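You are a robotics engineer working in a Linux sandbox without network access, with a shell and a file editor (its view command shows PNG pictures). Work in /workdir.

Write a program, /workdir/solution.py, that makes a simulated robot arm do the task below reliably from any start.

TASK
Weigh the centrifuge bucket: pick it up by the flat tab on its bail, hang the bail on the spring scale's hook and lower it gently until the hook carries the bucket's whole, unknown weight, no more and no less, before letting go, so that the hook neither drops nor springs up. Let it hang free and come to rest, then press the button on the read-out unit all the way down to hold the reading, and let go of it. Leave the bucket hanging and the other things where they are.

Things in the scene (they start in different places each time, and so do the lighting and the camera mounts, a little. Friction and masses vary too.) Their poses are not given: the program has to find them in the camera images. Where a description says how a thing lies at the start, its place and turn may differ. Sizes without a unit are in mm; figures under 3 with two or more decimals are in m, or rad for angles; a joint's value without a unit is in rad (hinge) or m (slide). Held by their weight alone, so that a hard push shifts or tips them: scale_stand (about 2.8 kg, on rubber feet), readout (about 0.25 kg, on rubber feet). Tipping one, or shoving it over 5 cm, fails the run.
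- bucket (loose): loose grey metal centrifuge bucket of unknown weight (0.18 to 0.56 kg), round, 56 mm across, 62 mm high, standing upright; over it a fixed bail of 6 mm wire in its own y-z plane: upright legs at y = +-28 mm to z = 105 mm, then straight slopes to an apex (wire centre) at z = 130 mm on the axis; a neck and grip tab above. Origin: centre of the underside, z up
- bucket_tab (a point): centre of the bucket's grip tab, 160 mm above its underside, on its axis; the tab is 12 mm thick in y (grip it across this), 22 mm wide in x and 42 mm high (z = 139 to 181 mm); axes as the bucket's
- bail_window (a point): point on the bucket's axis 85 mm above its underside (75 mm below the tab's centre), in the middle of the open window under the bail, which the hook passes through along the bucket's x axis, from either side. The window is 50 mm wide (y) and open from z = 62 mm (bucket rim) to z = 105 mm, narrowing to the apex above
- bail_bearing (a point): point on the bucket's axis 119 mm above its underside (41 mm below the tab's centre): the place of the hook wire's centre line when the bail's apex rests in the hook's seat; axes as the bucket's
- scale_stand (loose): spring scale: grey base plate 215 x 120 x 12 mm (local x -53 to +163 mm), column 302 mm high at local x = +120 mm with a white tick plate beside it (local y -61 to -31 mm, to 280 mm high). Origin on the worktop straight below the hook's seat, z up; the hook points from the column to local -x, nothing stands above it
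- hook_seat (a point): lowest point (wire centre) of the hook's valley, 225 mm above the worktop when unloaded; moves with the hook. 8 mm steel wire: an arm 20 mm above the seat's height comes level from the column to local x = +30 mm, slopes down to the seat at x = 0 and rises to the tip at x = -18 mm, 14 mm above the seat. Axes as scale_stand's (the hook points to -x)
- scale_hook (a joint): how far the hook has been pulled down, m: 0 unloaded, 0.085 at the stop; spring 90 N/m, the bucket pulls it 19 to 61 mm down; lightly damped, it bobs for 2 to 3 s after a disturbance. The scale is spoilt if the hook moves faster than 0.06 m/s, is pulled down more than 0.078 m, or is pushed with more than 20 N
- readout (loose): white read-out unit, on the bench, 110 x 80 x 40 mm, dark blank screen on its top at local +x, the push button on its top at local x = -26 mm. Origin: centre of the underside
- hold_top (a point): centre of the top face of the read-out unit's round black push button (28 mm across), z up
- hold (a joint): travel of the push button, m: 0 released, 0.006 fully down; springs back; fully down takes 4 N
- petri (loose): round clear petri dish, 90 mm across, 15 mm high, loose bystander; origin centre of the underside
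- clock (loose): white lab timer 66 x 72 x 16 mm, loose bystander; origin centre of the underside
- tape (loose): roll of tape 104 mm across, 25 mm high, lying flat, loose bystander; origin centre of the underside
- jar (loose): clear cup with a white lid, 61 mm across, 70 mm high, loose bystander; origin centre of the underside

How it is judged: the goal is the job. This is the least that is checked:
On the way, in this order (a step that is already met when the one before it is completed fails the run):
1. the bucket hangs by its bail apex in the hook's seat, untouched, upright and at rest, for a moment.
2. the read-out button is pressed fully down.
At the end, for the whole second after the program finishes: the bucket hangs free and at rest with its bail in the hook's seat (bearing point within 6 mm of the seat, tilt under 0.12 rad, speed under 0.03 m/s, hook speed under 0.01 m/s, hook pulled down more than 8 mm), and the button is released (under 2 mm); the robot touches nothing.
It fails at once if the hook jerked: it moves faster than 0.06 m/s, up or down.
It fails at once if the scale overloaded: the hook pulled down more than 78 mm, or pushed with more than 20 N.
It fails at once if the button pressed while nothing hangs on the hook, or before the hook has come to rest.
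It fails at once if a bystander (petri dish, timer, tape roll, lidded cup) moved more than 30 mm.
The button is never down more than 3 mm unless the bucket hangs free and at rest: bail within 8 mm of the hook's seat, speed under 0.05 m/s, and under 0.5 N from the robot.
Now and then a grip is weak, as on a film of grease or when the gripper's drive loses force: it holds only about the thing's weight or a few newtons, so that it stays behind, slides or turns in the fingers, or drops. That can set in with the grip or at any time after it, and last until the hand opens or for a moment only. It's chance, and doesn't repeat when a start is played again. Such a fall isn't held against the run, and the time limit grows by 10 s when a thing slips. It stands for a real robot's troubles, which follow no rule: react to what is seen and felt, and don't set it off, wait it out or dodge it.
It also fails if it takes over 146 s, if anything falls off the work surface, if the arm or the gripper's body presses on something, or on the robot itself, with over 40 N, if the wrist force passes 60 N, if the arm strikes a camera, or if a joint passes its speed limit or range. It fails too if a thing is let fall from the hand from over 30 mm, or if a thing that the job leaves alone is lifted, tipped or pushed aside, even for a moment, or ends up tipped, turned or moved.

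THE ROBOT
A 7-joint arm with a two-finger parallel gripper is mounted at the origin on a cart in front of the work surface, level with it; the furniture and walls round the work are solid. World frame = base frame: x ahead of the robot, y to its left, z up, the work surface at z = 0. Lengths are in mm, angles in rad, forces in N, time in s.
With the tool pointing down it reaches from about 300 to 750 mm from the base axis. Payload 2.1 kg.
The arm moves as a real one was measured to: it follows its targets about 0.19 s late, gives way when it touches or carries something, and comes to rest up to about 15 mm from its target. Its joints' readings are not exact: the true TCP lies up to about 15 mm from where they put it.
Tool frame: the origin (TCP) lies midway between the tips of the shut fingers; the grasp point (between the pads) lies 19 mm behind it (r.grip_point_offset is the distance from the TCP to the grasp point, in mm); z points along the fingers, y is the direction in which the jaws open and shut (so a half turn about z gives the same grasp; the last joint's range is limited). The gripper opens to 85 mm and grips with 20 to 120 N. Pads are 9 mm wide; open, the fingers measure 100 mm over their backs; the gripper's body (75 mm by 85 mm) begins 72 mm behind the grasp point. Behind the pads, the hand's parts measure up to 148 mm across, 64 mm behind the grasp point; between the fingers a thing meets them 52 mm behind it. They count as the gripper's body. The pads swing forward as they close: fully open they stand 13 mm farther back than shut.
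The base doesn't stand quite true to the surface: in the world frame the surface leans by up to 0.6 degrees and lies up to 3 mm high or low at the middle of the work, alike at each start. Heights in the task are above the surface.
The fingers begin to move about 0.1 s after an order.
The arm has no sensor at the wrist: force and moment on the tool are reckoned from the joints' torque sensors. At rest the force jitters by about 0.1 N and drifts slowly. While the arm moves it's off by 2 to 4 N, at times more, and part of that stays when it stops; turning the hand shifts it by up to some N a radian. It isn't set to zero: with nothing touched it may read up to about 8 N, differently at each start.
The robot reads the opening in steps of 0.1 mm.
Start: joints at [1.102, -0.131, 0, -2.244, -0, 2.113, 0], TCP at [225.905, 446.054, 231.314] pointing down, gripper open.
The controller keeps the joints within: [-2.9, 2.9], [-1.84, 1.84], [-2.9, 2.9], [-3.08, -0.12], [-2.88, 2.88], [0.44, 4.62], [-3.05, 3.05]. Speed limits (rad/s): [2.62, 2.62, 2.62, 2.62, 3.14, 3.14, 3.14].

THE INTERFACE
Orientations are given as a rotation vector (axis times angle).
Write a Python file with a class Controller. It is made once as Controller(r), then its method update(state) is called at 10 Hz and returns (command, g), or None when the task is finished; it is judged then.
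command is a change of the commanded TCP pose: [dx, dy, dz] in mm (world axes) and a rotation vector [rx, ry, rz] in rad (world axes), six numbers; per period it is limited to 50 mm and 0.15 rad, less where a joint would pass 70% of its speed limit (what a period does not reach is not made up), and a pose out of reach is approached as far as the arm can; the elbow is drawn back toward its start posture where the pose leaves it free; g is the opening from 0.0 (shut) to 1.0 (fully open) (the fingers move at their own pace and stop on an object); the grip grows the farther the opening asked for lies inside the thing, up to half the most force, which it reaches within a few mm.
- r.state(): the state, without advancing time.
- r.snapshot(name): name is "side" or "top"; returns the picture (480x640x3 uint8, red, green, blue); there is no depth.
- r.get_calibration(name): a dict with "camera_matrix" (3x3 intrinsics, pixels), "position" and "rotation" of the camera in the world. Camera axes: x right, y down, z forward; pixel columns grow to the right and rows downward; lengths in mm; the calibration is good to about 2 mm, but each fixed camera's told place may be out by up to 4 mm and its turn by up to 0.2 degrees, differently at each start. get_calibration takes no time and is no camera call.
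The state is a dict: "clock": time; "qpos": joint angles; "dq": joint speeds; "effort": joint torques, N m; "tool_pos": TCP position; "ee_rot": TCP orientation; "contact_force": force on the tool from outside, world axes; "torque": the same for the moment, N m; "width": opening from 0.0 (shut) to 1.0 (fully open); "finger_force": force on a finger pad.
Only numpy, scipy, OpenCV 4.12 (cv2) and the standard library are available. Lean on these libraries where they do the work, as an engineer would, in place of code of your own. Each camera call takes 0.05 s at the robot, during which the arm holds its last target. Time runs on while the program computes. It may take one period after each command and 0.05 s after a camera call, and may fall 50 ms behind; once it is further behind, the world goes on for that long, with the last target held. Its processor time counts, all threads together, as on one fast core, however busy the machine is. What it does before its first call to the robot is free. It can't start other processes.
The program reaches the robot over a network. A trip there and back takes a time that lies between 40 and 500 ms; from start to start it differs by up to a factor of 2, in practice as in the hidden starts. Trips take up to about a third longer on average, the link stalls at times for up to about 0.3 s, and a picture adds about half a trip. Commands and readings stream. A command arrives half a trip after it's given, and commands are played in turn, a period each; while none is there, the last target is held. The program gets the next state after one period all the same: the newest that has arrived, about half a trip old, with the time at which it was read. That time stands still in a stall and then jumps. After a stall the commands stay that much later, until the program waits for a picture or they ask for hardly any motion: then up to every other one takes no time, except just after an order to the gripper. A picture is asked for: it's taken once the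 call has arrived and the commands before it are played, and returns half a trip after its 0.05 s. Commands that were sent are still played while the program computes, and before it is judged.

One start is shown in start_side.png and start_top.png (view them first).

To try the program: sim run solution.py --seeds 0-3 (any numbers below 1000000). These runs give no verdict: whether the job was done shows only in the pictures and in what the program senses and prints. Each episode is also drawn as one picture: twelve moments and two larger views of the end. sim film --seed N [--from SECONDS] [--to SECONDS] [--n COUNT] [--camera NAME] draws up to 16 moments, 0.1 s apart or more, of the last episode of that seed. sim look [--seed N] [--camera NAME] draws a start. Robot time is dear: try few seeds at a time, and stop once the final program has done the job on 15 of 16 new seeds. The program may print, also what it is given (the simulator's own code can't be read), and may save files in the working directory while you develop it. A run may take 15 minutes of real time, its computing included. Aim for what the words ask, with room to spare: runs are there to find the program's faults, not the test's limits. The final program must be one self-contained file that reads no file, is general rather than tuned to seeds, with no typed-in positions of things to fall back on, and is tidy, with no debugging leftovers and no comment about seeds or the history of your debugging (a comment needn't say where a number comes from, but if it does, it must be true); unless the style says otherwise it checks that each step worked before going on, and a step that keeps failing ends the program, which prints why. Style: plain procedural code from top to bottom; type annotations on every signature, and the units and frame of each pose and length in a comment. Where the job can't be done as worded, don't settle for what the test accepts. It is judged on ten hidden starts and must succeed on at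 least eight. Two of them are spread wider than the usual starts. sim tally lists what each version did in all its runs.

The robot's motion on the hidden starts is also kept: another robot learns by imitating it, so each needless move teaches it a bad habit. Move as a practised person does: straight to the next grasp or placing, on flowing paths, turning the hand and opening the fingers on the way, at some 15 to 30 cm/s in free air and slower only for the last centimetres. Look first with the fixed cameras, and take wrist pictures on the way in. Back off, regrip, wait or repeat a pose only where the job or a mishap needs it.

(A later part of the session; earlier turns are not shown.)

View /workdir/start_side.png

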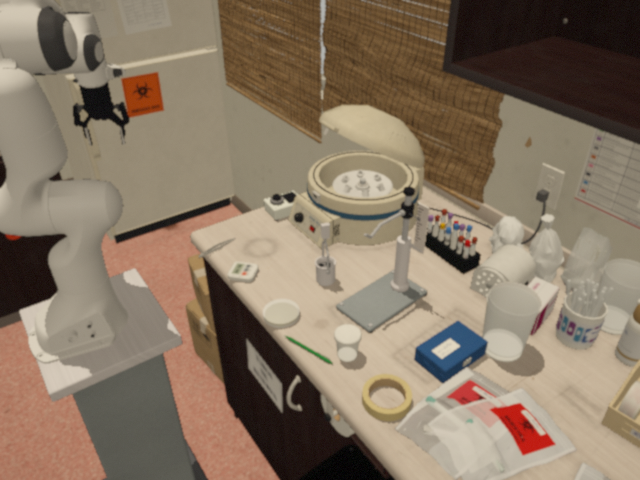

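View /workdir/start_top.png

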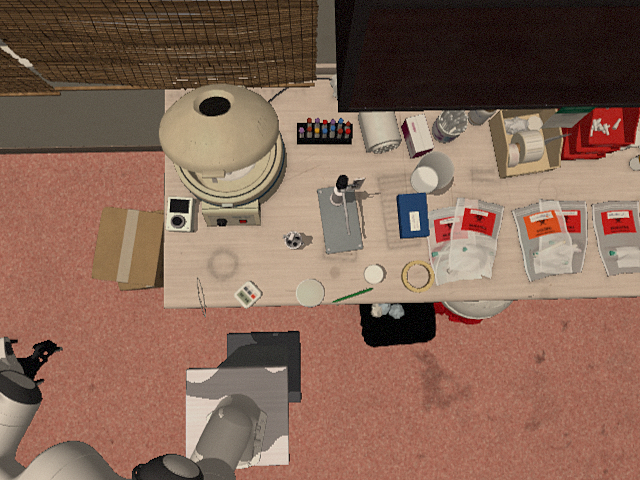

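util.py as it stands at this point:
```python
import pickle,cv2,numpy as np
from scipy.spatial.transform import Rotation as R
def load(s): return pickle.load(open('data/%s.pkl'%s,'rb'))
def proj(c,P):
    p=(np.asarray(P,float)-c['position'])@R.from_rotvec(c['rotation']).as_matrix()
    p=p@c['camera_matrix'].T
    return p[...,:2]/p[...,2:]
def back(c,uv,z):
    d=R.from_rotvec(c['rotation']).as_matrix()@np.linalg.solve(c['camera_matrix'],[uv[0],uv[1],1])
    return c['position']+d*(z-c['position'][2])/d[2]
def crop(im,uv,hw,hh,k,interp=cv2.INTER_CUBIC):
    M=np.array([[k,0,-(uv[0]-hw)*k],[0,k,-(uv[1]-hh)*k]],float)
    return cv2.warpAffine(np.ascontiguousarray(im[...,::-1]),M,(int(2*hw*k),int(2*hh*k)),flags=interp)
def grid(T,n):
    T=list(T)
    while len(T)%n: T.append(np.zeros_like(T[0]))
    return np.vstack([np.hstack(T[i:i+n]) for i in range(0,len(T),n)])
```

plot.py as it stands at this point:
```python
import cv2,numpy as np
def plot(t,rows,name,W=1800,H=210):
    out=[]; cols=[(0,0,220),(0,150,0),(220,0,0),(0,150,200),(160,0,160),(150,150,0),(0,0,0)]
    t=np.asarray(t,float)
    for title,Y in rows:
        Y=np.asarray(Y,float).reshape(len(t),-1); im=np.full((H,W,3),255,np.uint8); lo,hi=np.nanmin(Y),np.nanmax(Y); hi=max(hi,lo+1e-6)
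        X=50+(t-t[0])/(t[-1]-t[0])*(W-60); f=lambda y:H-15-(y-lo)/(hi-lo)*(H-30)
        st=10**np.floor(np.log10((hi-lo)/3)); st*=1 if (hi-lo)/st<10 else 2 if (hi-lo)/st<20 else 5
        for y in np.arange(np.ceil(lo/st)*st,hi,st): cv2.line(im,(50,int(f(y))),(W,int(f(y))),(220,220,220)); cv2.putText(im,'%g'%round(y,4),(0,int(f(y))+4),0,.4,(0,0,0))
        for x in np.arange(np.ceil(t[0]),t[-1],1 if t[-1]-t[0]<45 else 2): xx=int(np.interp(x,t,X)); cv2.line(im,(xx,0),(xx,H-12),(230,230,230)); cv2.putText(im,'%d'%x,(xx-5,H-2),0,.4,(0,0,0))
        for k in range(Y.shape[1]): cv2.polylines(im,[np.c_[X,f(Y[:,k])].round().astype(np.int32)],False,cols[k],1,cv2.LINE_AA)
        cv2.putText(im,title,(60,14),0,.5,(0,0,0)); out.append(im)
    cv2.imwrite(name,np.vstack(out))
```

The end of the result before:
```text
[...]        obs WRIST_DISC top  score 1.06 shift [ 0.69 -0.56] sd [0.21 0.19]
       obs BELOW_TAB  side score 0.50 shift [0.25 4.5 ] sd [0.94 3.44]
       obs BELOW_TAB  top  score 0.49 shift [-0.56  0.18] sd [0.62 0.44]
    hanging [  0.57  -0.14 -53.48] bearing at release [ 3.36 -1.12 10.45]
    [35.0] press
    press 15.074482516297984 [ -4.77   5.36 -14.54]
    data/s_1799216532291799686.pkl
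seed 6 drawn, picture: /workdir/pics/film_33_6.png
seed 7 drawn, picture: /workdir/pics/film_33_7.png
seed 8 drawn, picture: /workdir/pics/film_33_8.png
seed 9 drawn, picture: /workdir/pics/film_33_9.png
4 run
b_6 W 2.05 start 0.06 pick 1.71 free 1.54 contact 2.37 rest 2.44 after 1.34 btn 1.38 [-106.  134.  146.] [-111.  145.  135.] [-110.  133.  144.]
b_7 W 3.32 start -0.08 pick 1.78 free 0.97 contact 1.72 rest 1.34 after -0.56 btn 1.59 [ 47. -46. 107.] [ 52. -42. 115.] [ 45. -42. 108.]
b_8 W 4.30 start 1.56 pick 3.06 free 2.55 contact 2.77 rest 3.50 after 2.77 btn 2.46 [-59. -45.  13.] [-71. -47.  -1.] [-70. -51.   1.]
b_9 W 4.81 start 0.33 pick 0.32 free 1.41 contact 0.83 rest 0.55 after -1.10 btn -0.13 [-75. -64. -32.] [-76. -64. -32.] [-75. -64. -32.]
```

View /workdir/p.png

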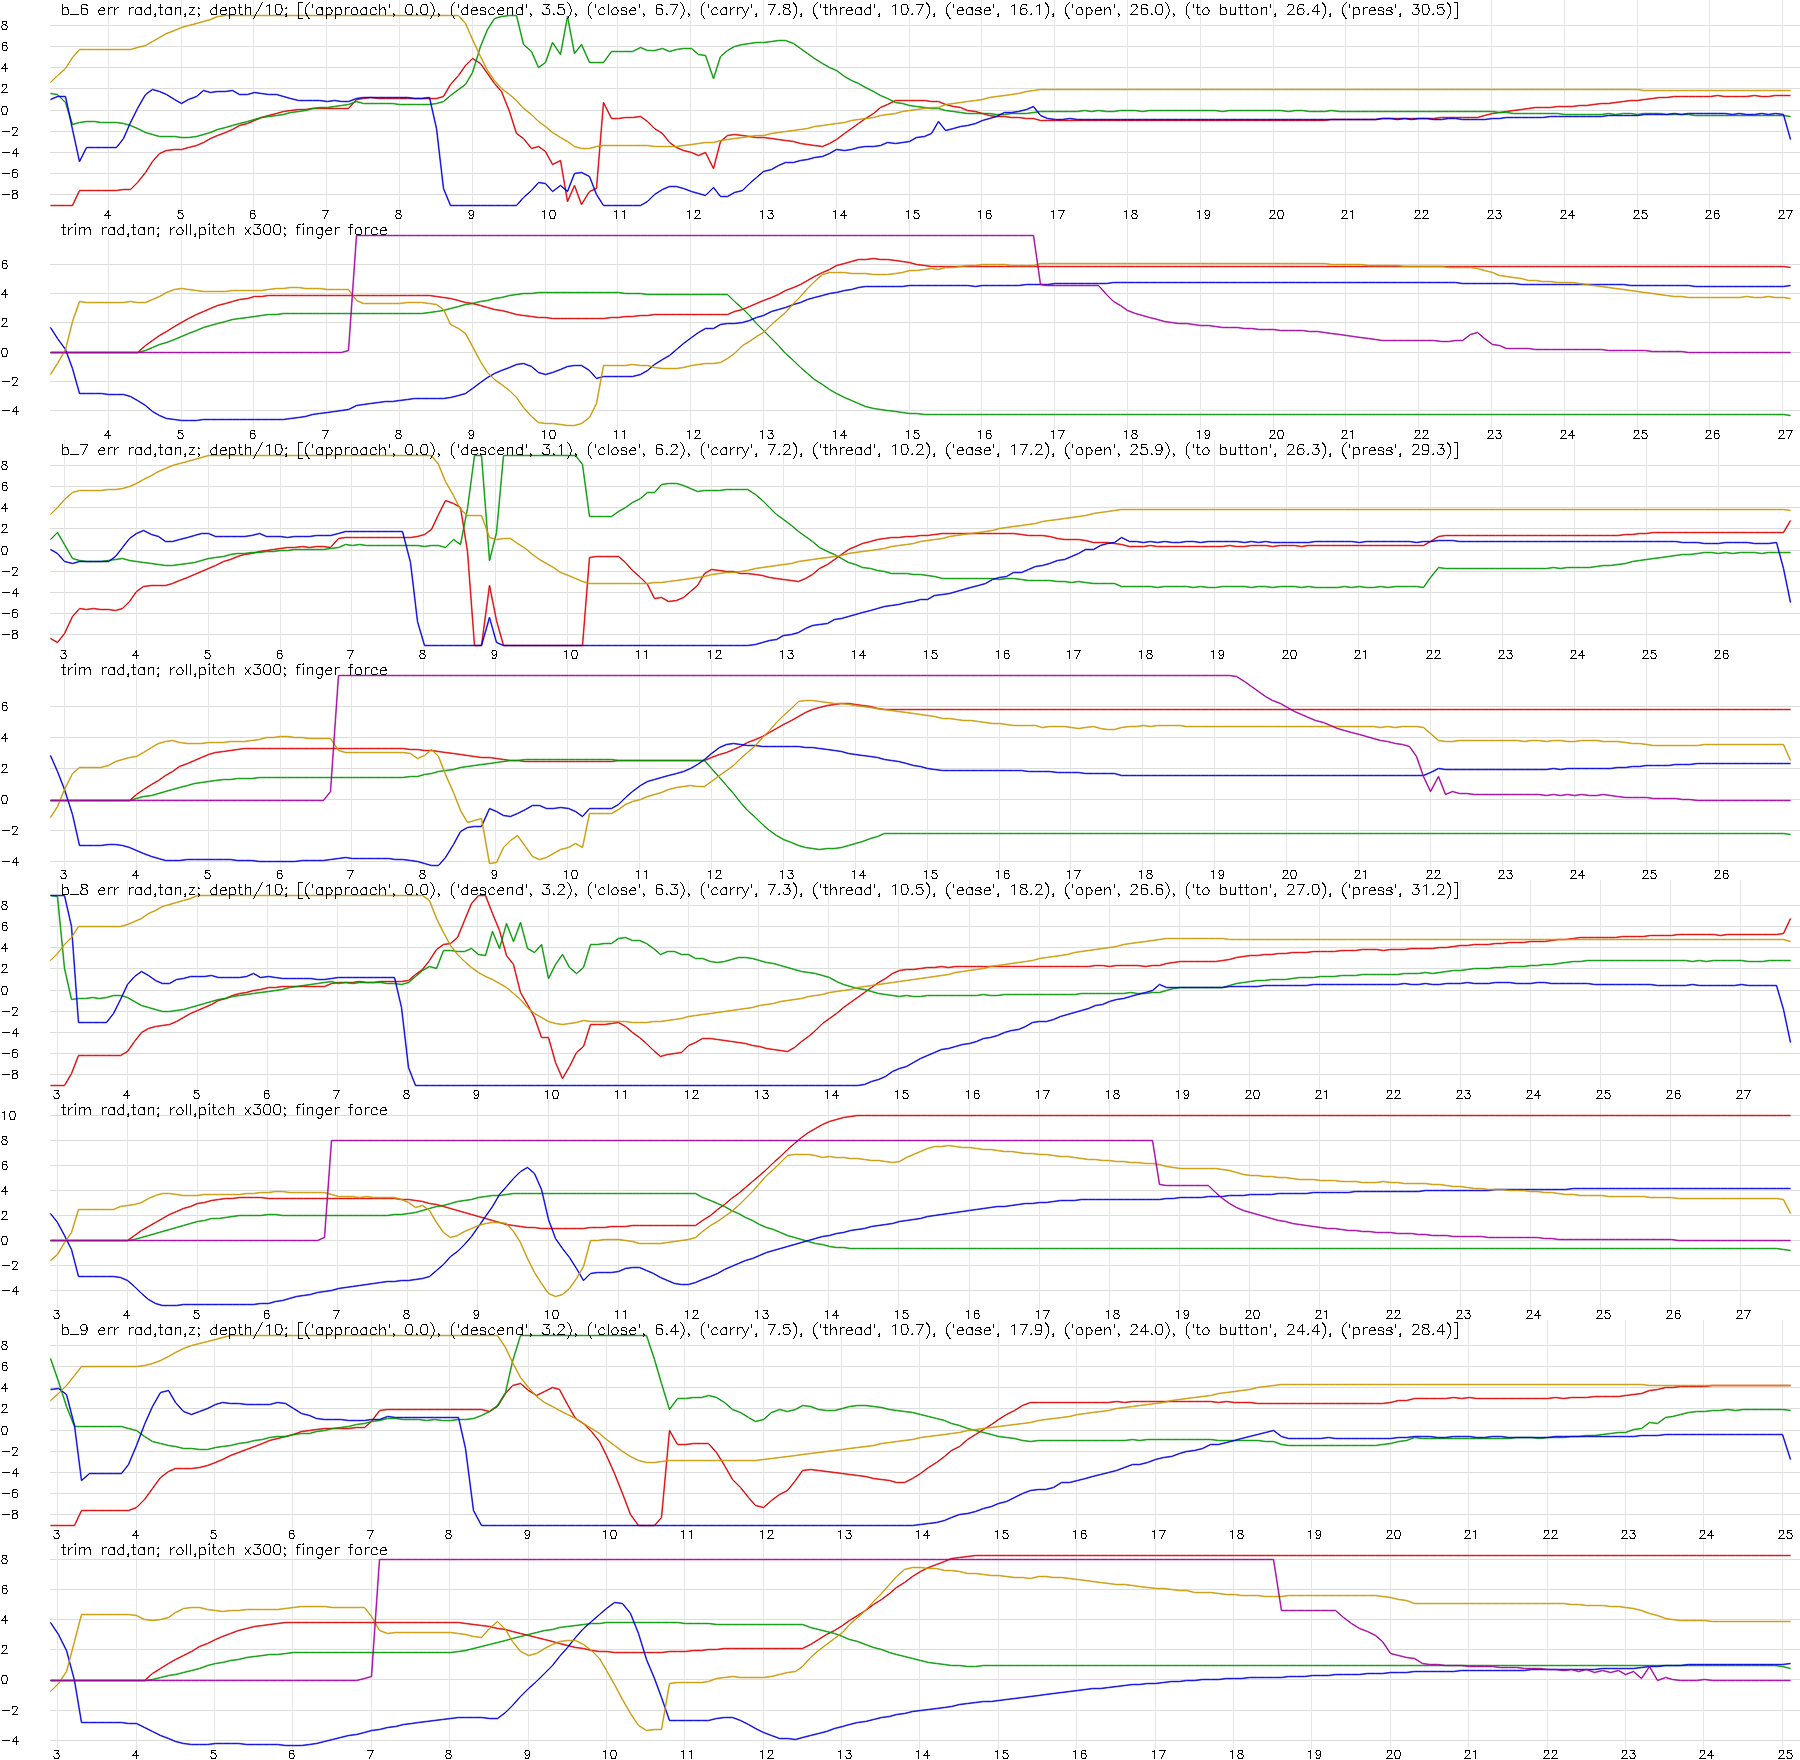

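```bash
cd /workdir; cat > pl3.py <<'E'
import sys,glob
from util import *; from plot import plot
rows=[]; N=170
for f in sys.argv[1:]:
    d=load(f); L=d['log']; T={n:k for k,n in d['tags']}; lag=L[-1]['lag']
    A=lambda k:np.array([l[k] for l in L]); Rm=R.from_rotvec(A('rrot')); F=Rm.inv().apply(A('contact_force')); M=Rm.inv().apply(A('torque'))
    idx=np.r_[0:T['close'],T['carry']+lag+8:T['thread']+15]; idx=idx[:-1][np.diff(idx)==1]; dF=F[idx+1]-F[idx]; dM=M[idx+1]-M[idx]
    X=np.zeros((len(dF),3,3)); X[:,0,1]=dF[:,2];X[:,0,2]=-dF[:,1];X[:,1,0]=-dF[:,2];X[:,1,2]=dF[:,0];X[:,2,0]=dF[:,1];X[:,2,1]=-dF[:,0]
    r=np.linalg.lstsq(X.reshape(-1,3),dM.ravel(),rcond=None)[0]; c=M-np.cross(r,F); dep=d['notes']['touch']-A('tool_pos')[:,2]
    k0=T['thread']+np.argmax(dep[T['thread']:]>-6); c-=c[k0-8:k0].mean(0); dd=np.array([0,0,.215])-r
    dz=-.09*dep.clip(0); dz[T['open']-10:]=.09*d['notes']['end'][36]
    Fx=(c[:,1]+dd[0]*dz)/dd[2]; Fy=(dd[1]*dz-c[:,0])/dd[2]; s=np.arange(k0-15,k0-15+N).clip(0,T['to button']+4); F0=F-F[k0-8:k0].mean(0)
    G=A('goal'); e=Rm.inv().apply(A('tool_pos')-np.vstack([G[:1]]*lag+[G[:-lag]])[:,:3]); B=e+Rm.inv().apply(Rm.apply([0,0,24]))*0
    rows.append((f+' clean Fx(r) Fy(g); finger(b); depth/10(or); err x(mag) y(teal)  r=%s'%(r*1000).round(),np.c_[Fx,Fy,A('finger_force').clip(0,8),dep/10,e[:,:2]][s].clip(-8,8)))
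plot(np.arange(N)/10,rows,'p.png',H=min(400,1700//len(rows)))
E
python3 pl3.py b_6 b_7 b_8 b_9
```

View /workdir/p.png

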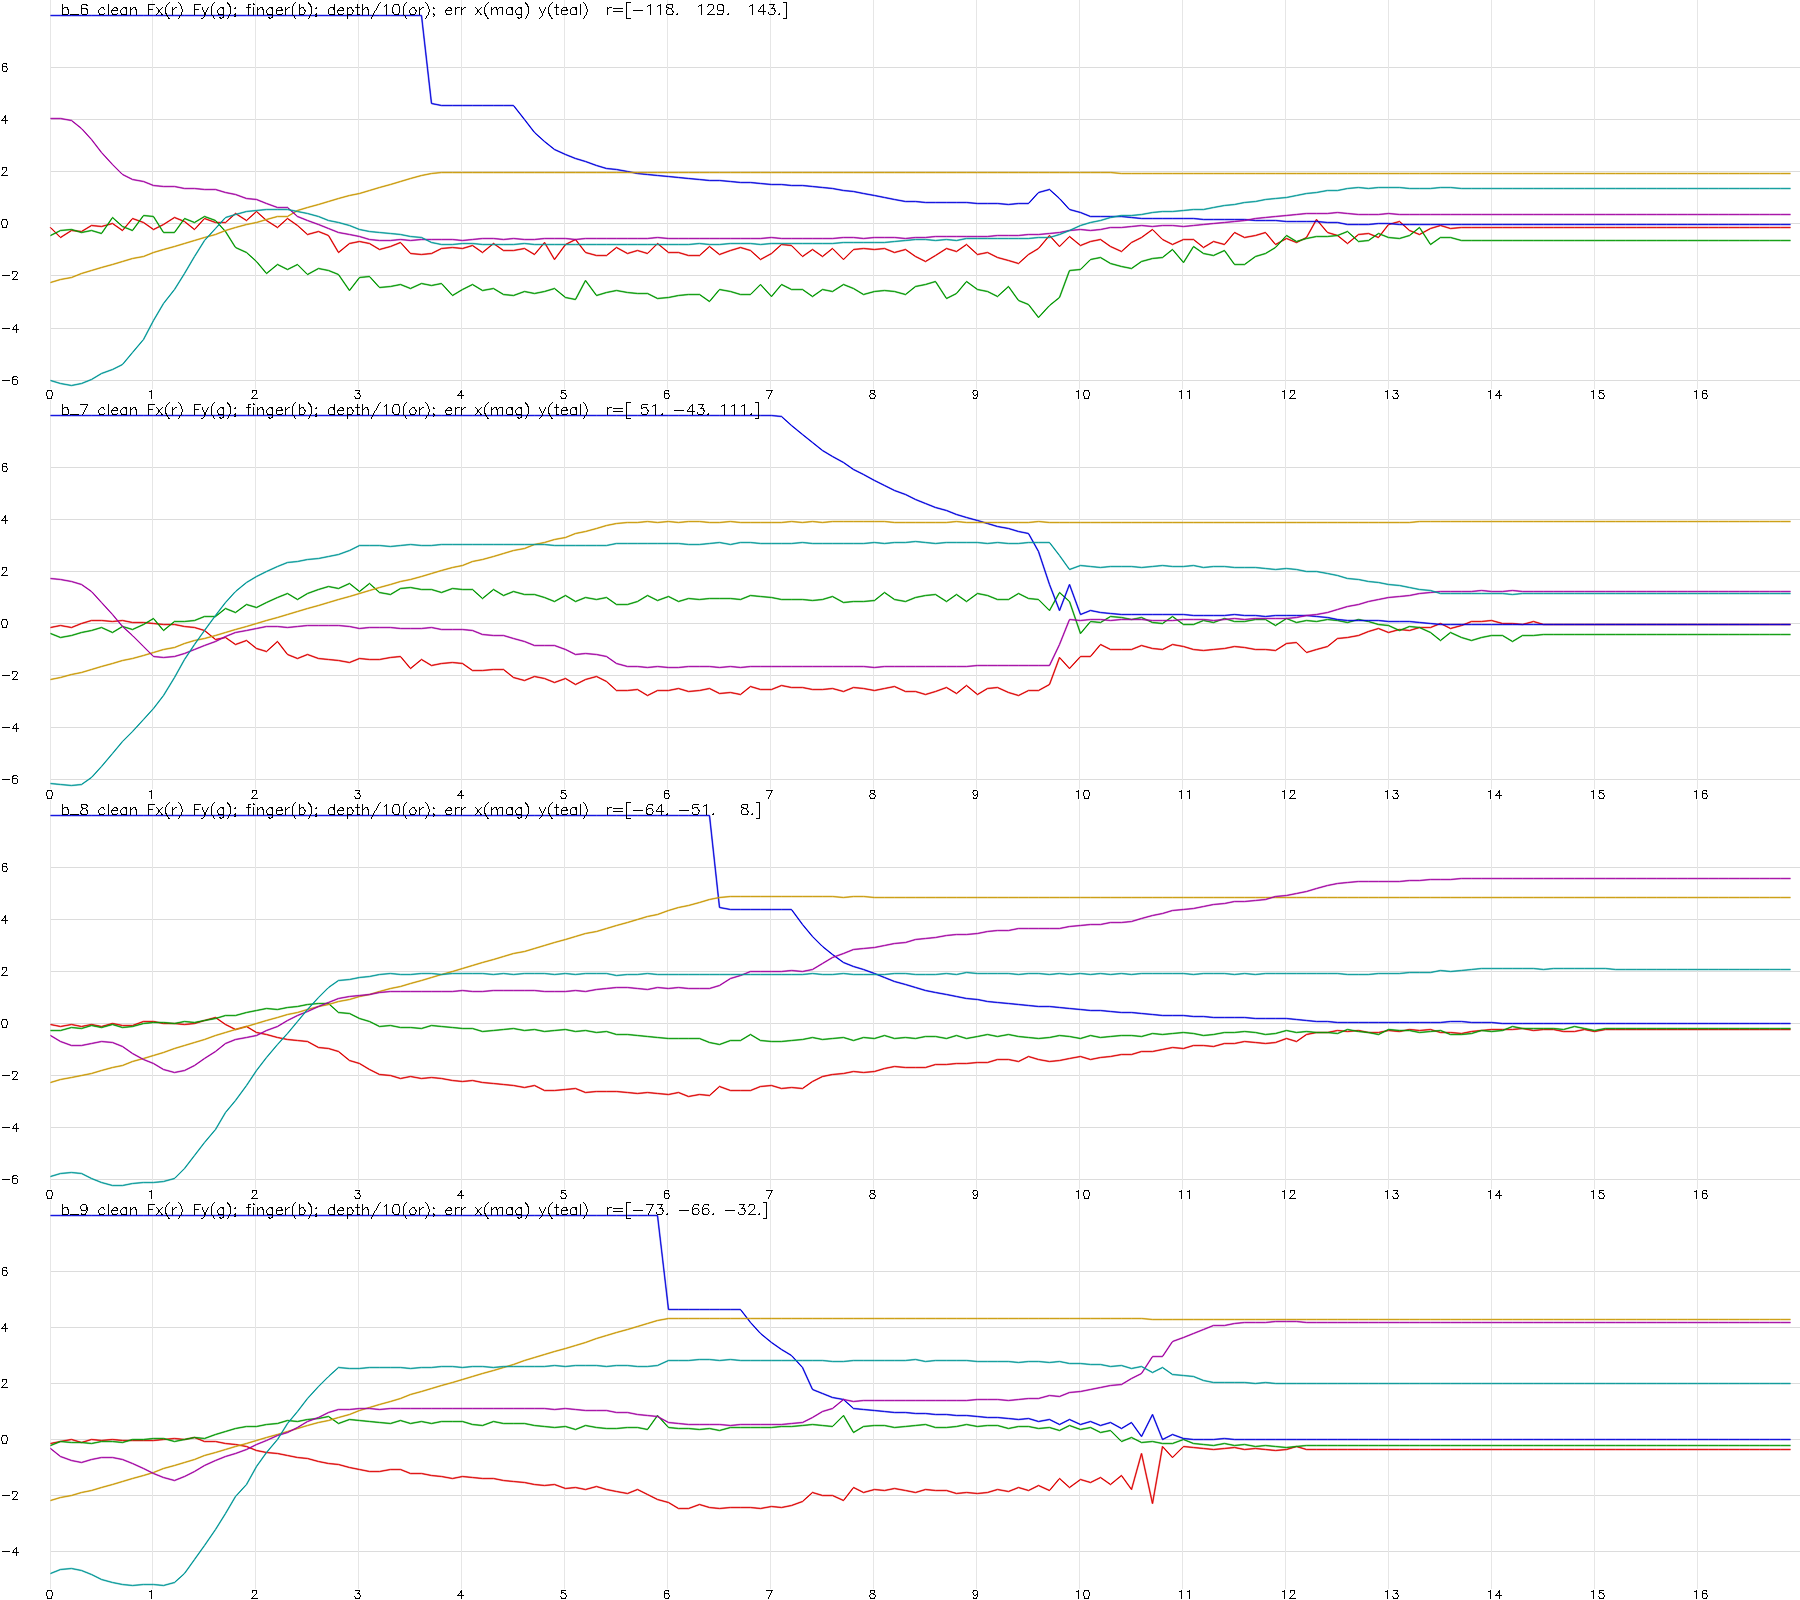

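```bash
cd /workdir; cat > sag.py <<'E'
import sys,glob
from util import *
np.set_printoptions(suppress=True,linewidth=220,precision=2)
for f in [f for p in sys.argv[1:] for f in sorted(glob.glob('data/%s_*.pkl'%p))]:
    d=pickle.load(open(f,'rb')); L=d['log']; N=d['notes']; T={n:k for k,n in d['tags']}; lag=L[-1]['lag']
    if 'end' not in N: continue
    A=lambda k:np.array([l[k] for l in L]); P=A('rep') if 'rep' in L[0] else A('tool_pos'); S=A('sent')[:,:3,3]; e=(P-S)[:,2]; ed=P[:,2]-np.r_[[S[0,2]]*lag,S[:-lag,2]]
    dep=N['touch']-A('tool_pos')[:,2]; k=T['ease']+lag+2; D=-N['end'][36]; lo=np.arange(T['thread']+15,T['ease']); c=lo[dep[lo]>4]; fr=lo[(dep[lo]>-14)&(dep[lo]<-5)]; kp=T['close']+1
    sl=np.polyfit(dep[c],ed[c],1)[0]
    print(f[5:-4],'D %.1f over %.1f'%(D,dep[k]-D),'e_rest %.2f'%e[k],'e0 %.2f'%(e[k]-.2*(dep[k]-D)),'slope %.3f'%sl,'free %.2f ratio %.3f'%(ed[fr].mean(),ed[fr].mean()/D),'| pick e %.2f'%e[kp],'r %.0f %.0f'%(np.hypot(*P[kp,:2]),np.hypot(*P[k,:2])),'after %.2f'%e[T['to button']],'start',(P[8]-S[0])[2].round(2))
E
python3 sag.py a b
```

```text
a_0 D 39.7 over -8.3 e_rest -0.43 e0 1.23 slope 0.171 free -5.85 ratio -0.147 | pick e 0.98 r 517 694 after -2.42 start -1.49
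a_1 D 43.0 over -0.9 e_rest 0.70 e0 0.88 slope 0.141 free -6.65 ratio -0.155 | pick e 0.92 r 574 651 after -1.62 start -2.86
a_2 D 41.3 over -8.8 e_rest 0.12 e0 1.89 slope 0.243 free -6.23 ratio -0.151 | pick e 0.72 r 576 660 after -2.30 start -3.0
a_3 D 41.5 over -12.0 e_rest -1.22 e0 1.18 slope 0.155 free -6.42 ratio -0.155 | pick e 0.65 r 590 655 after -3.43 start -2.35
b_6 D 22.7 over -2.9 e_rest -0.83 e0 -0.24 slope 0.168 free -3.69 ratio -0.162 | pick e 0.92 r 533 681 after -2.72 start -2.68
b_7 D 36.9 over 2.3 e_rest 0.78 e0 0.32 slope 0.176 free -7.39 ratio -0.201 | pick e 1.34 r 478 720 after -1.68 start -3.59
b_8 D 47.7 over 1.1 e_rest 0.29 e0 0.07 slope 0.194 free -10.28 ratio -0.215 | pick e 1.12 r 539 643 after -1.88 start -2.88
b_9 D 53.5 over -10.1 e_rest -0.73 e0 1.30 slope 0.176 free -9.36 ratio -0.175 | pick e 1.02 r 532 626 after -2.74 start -1.95
```

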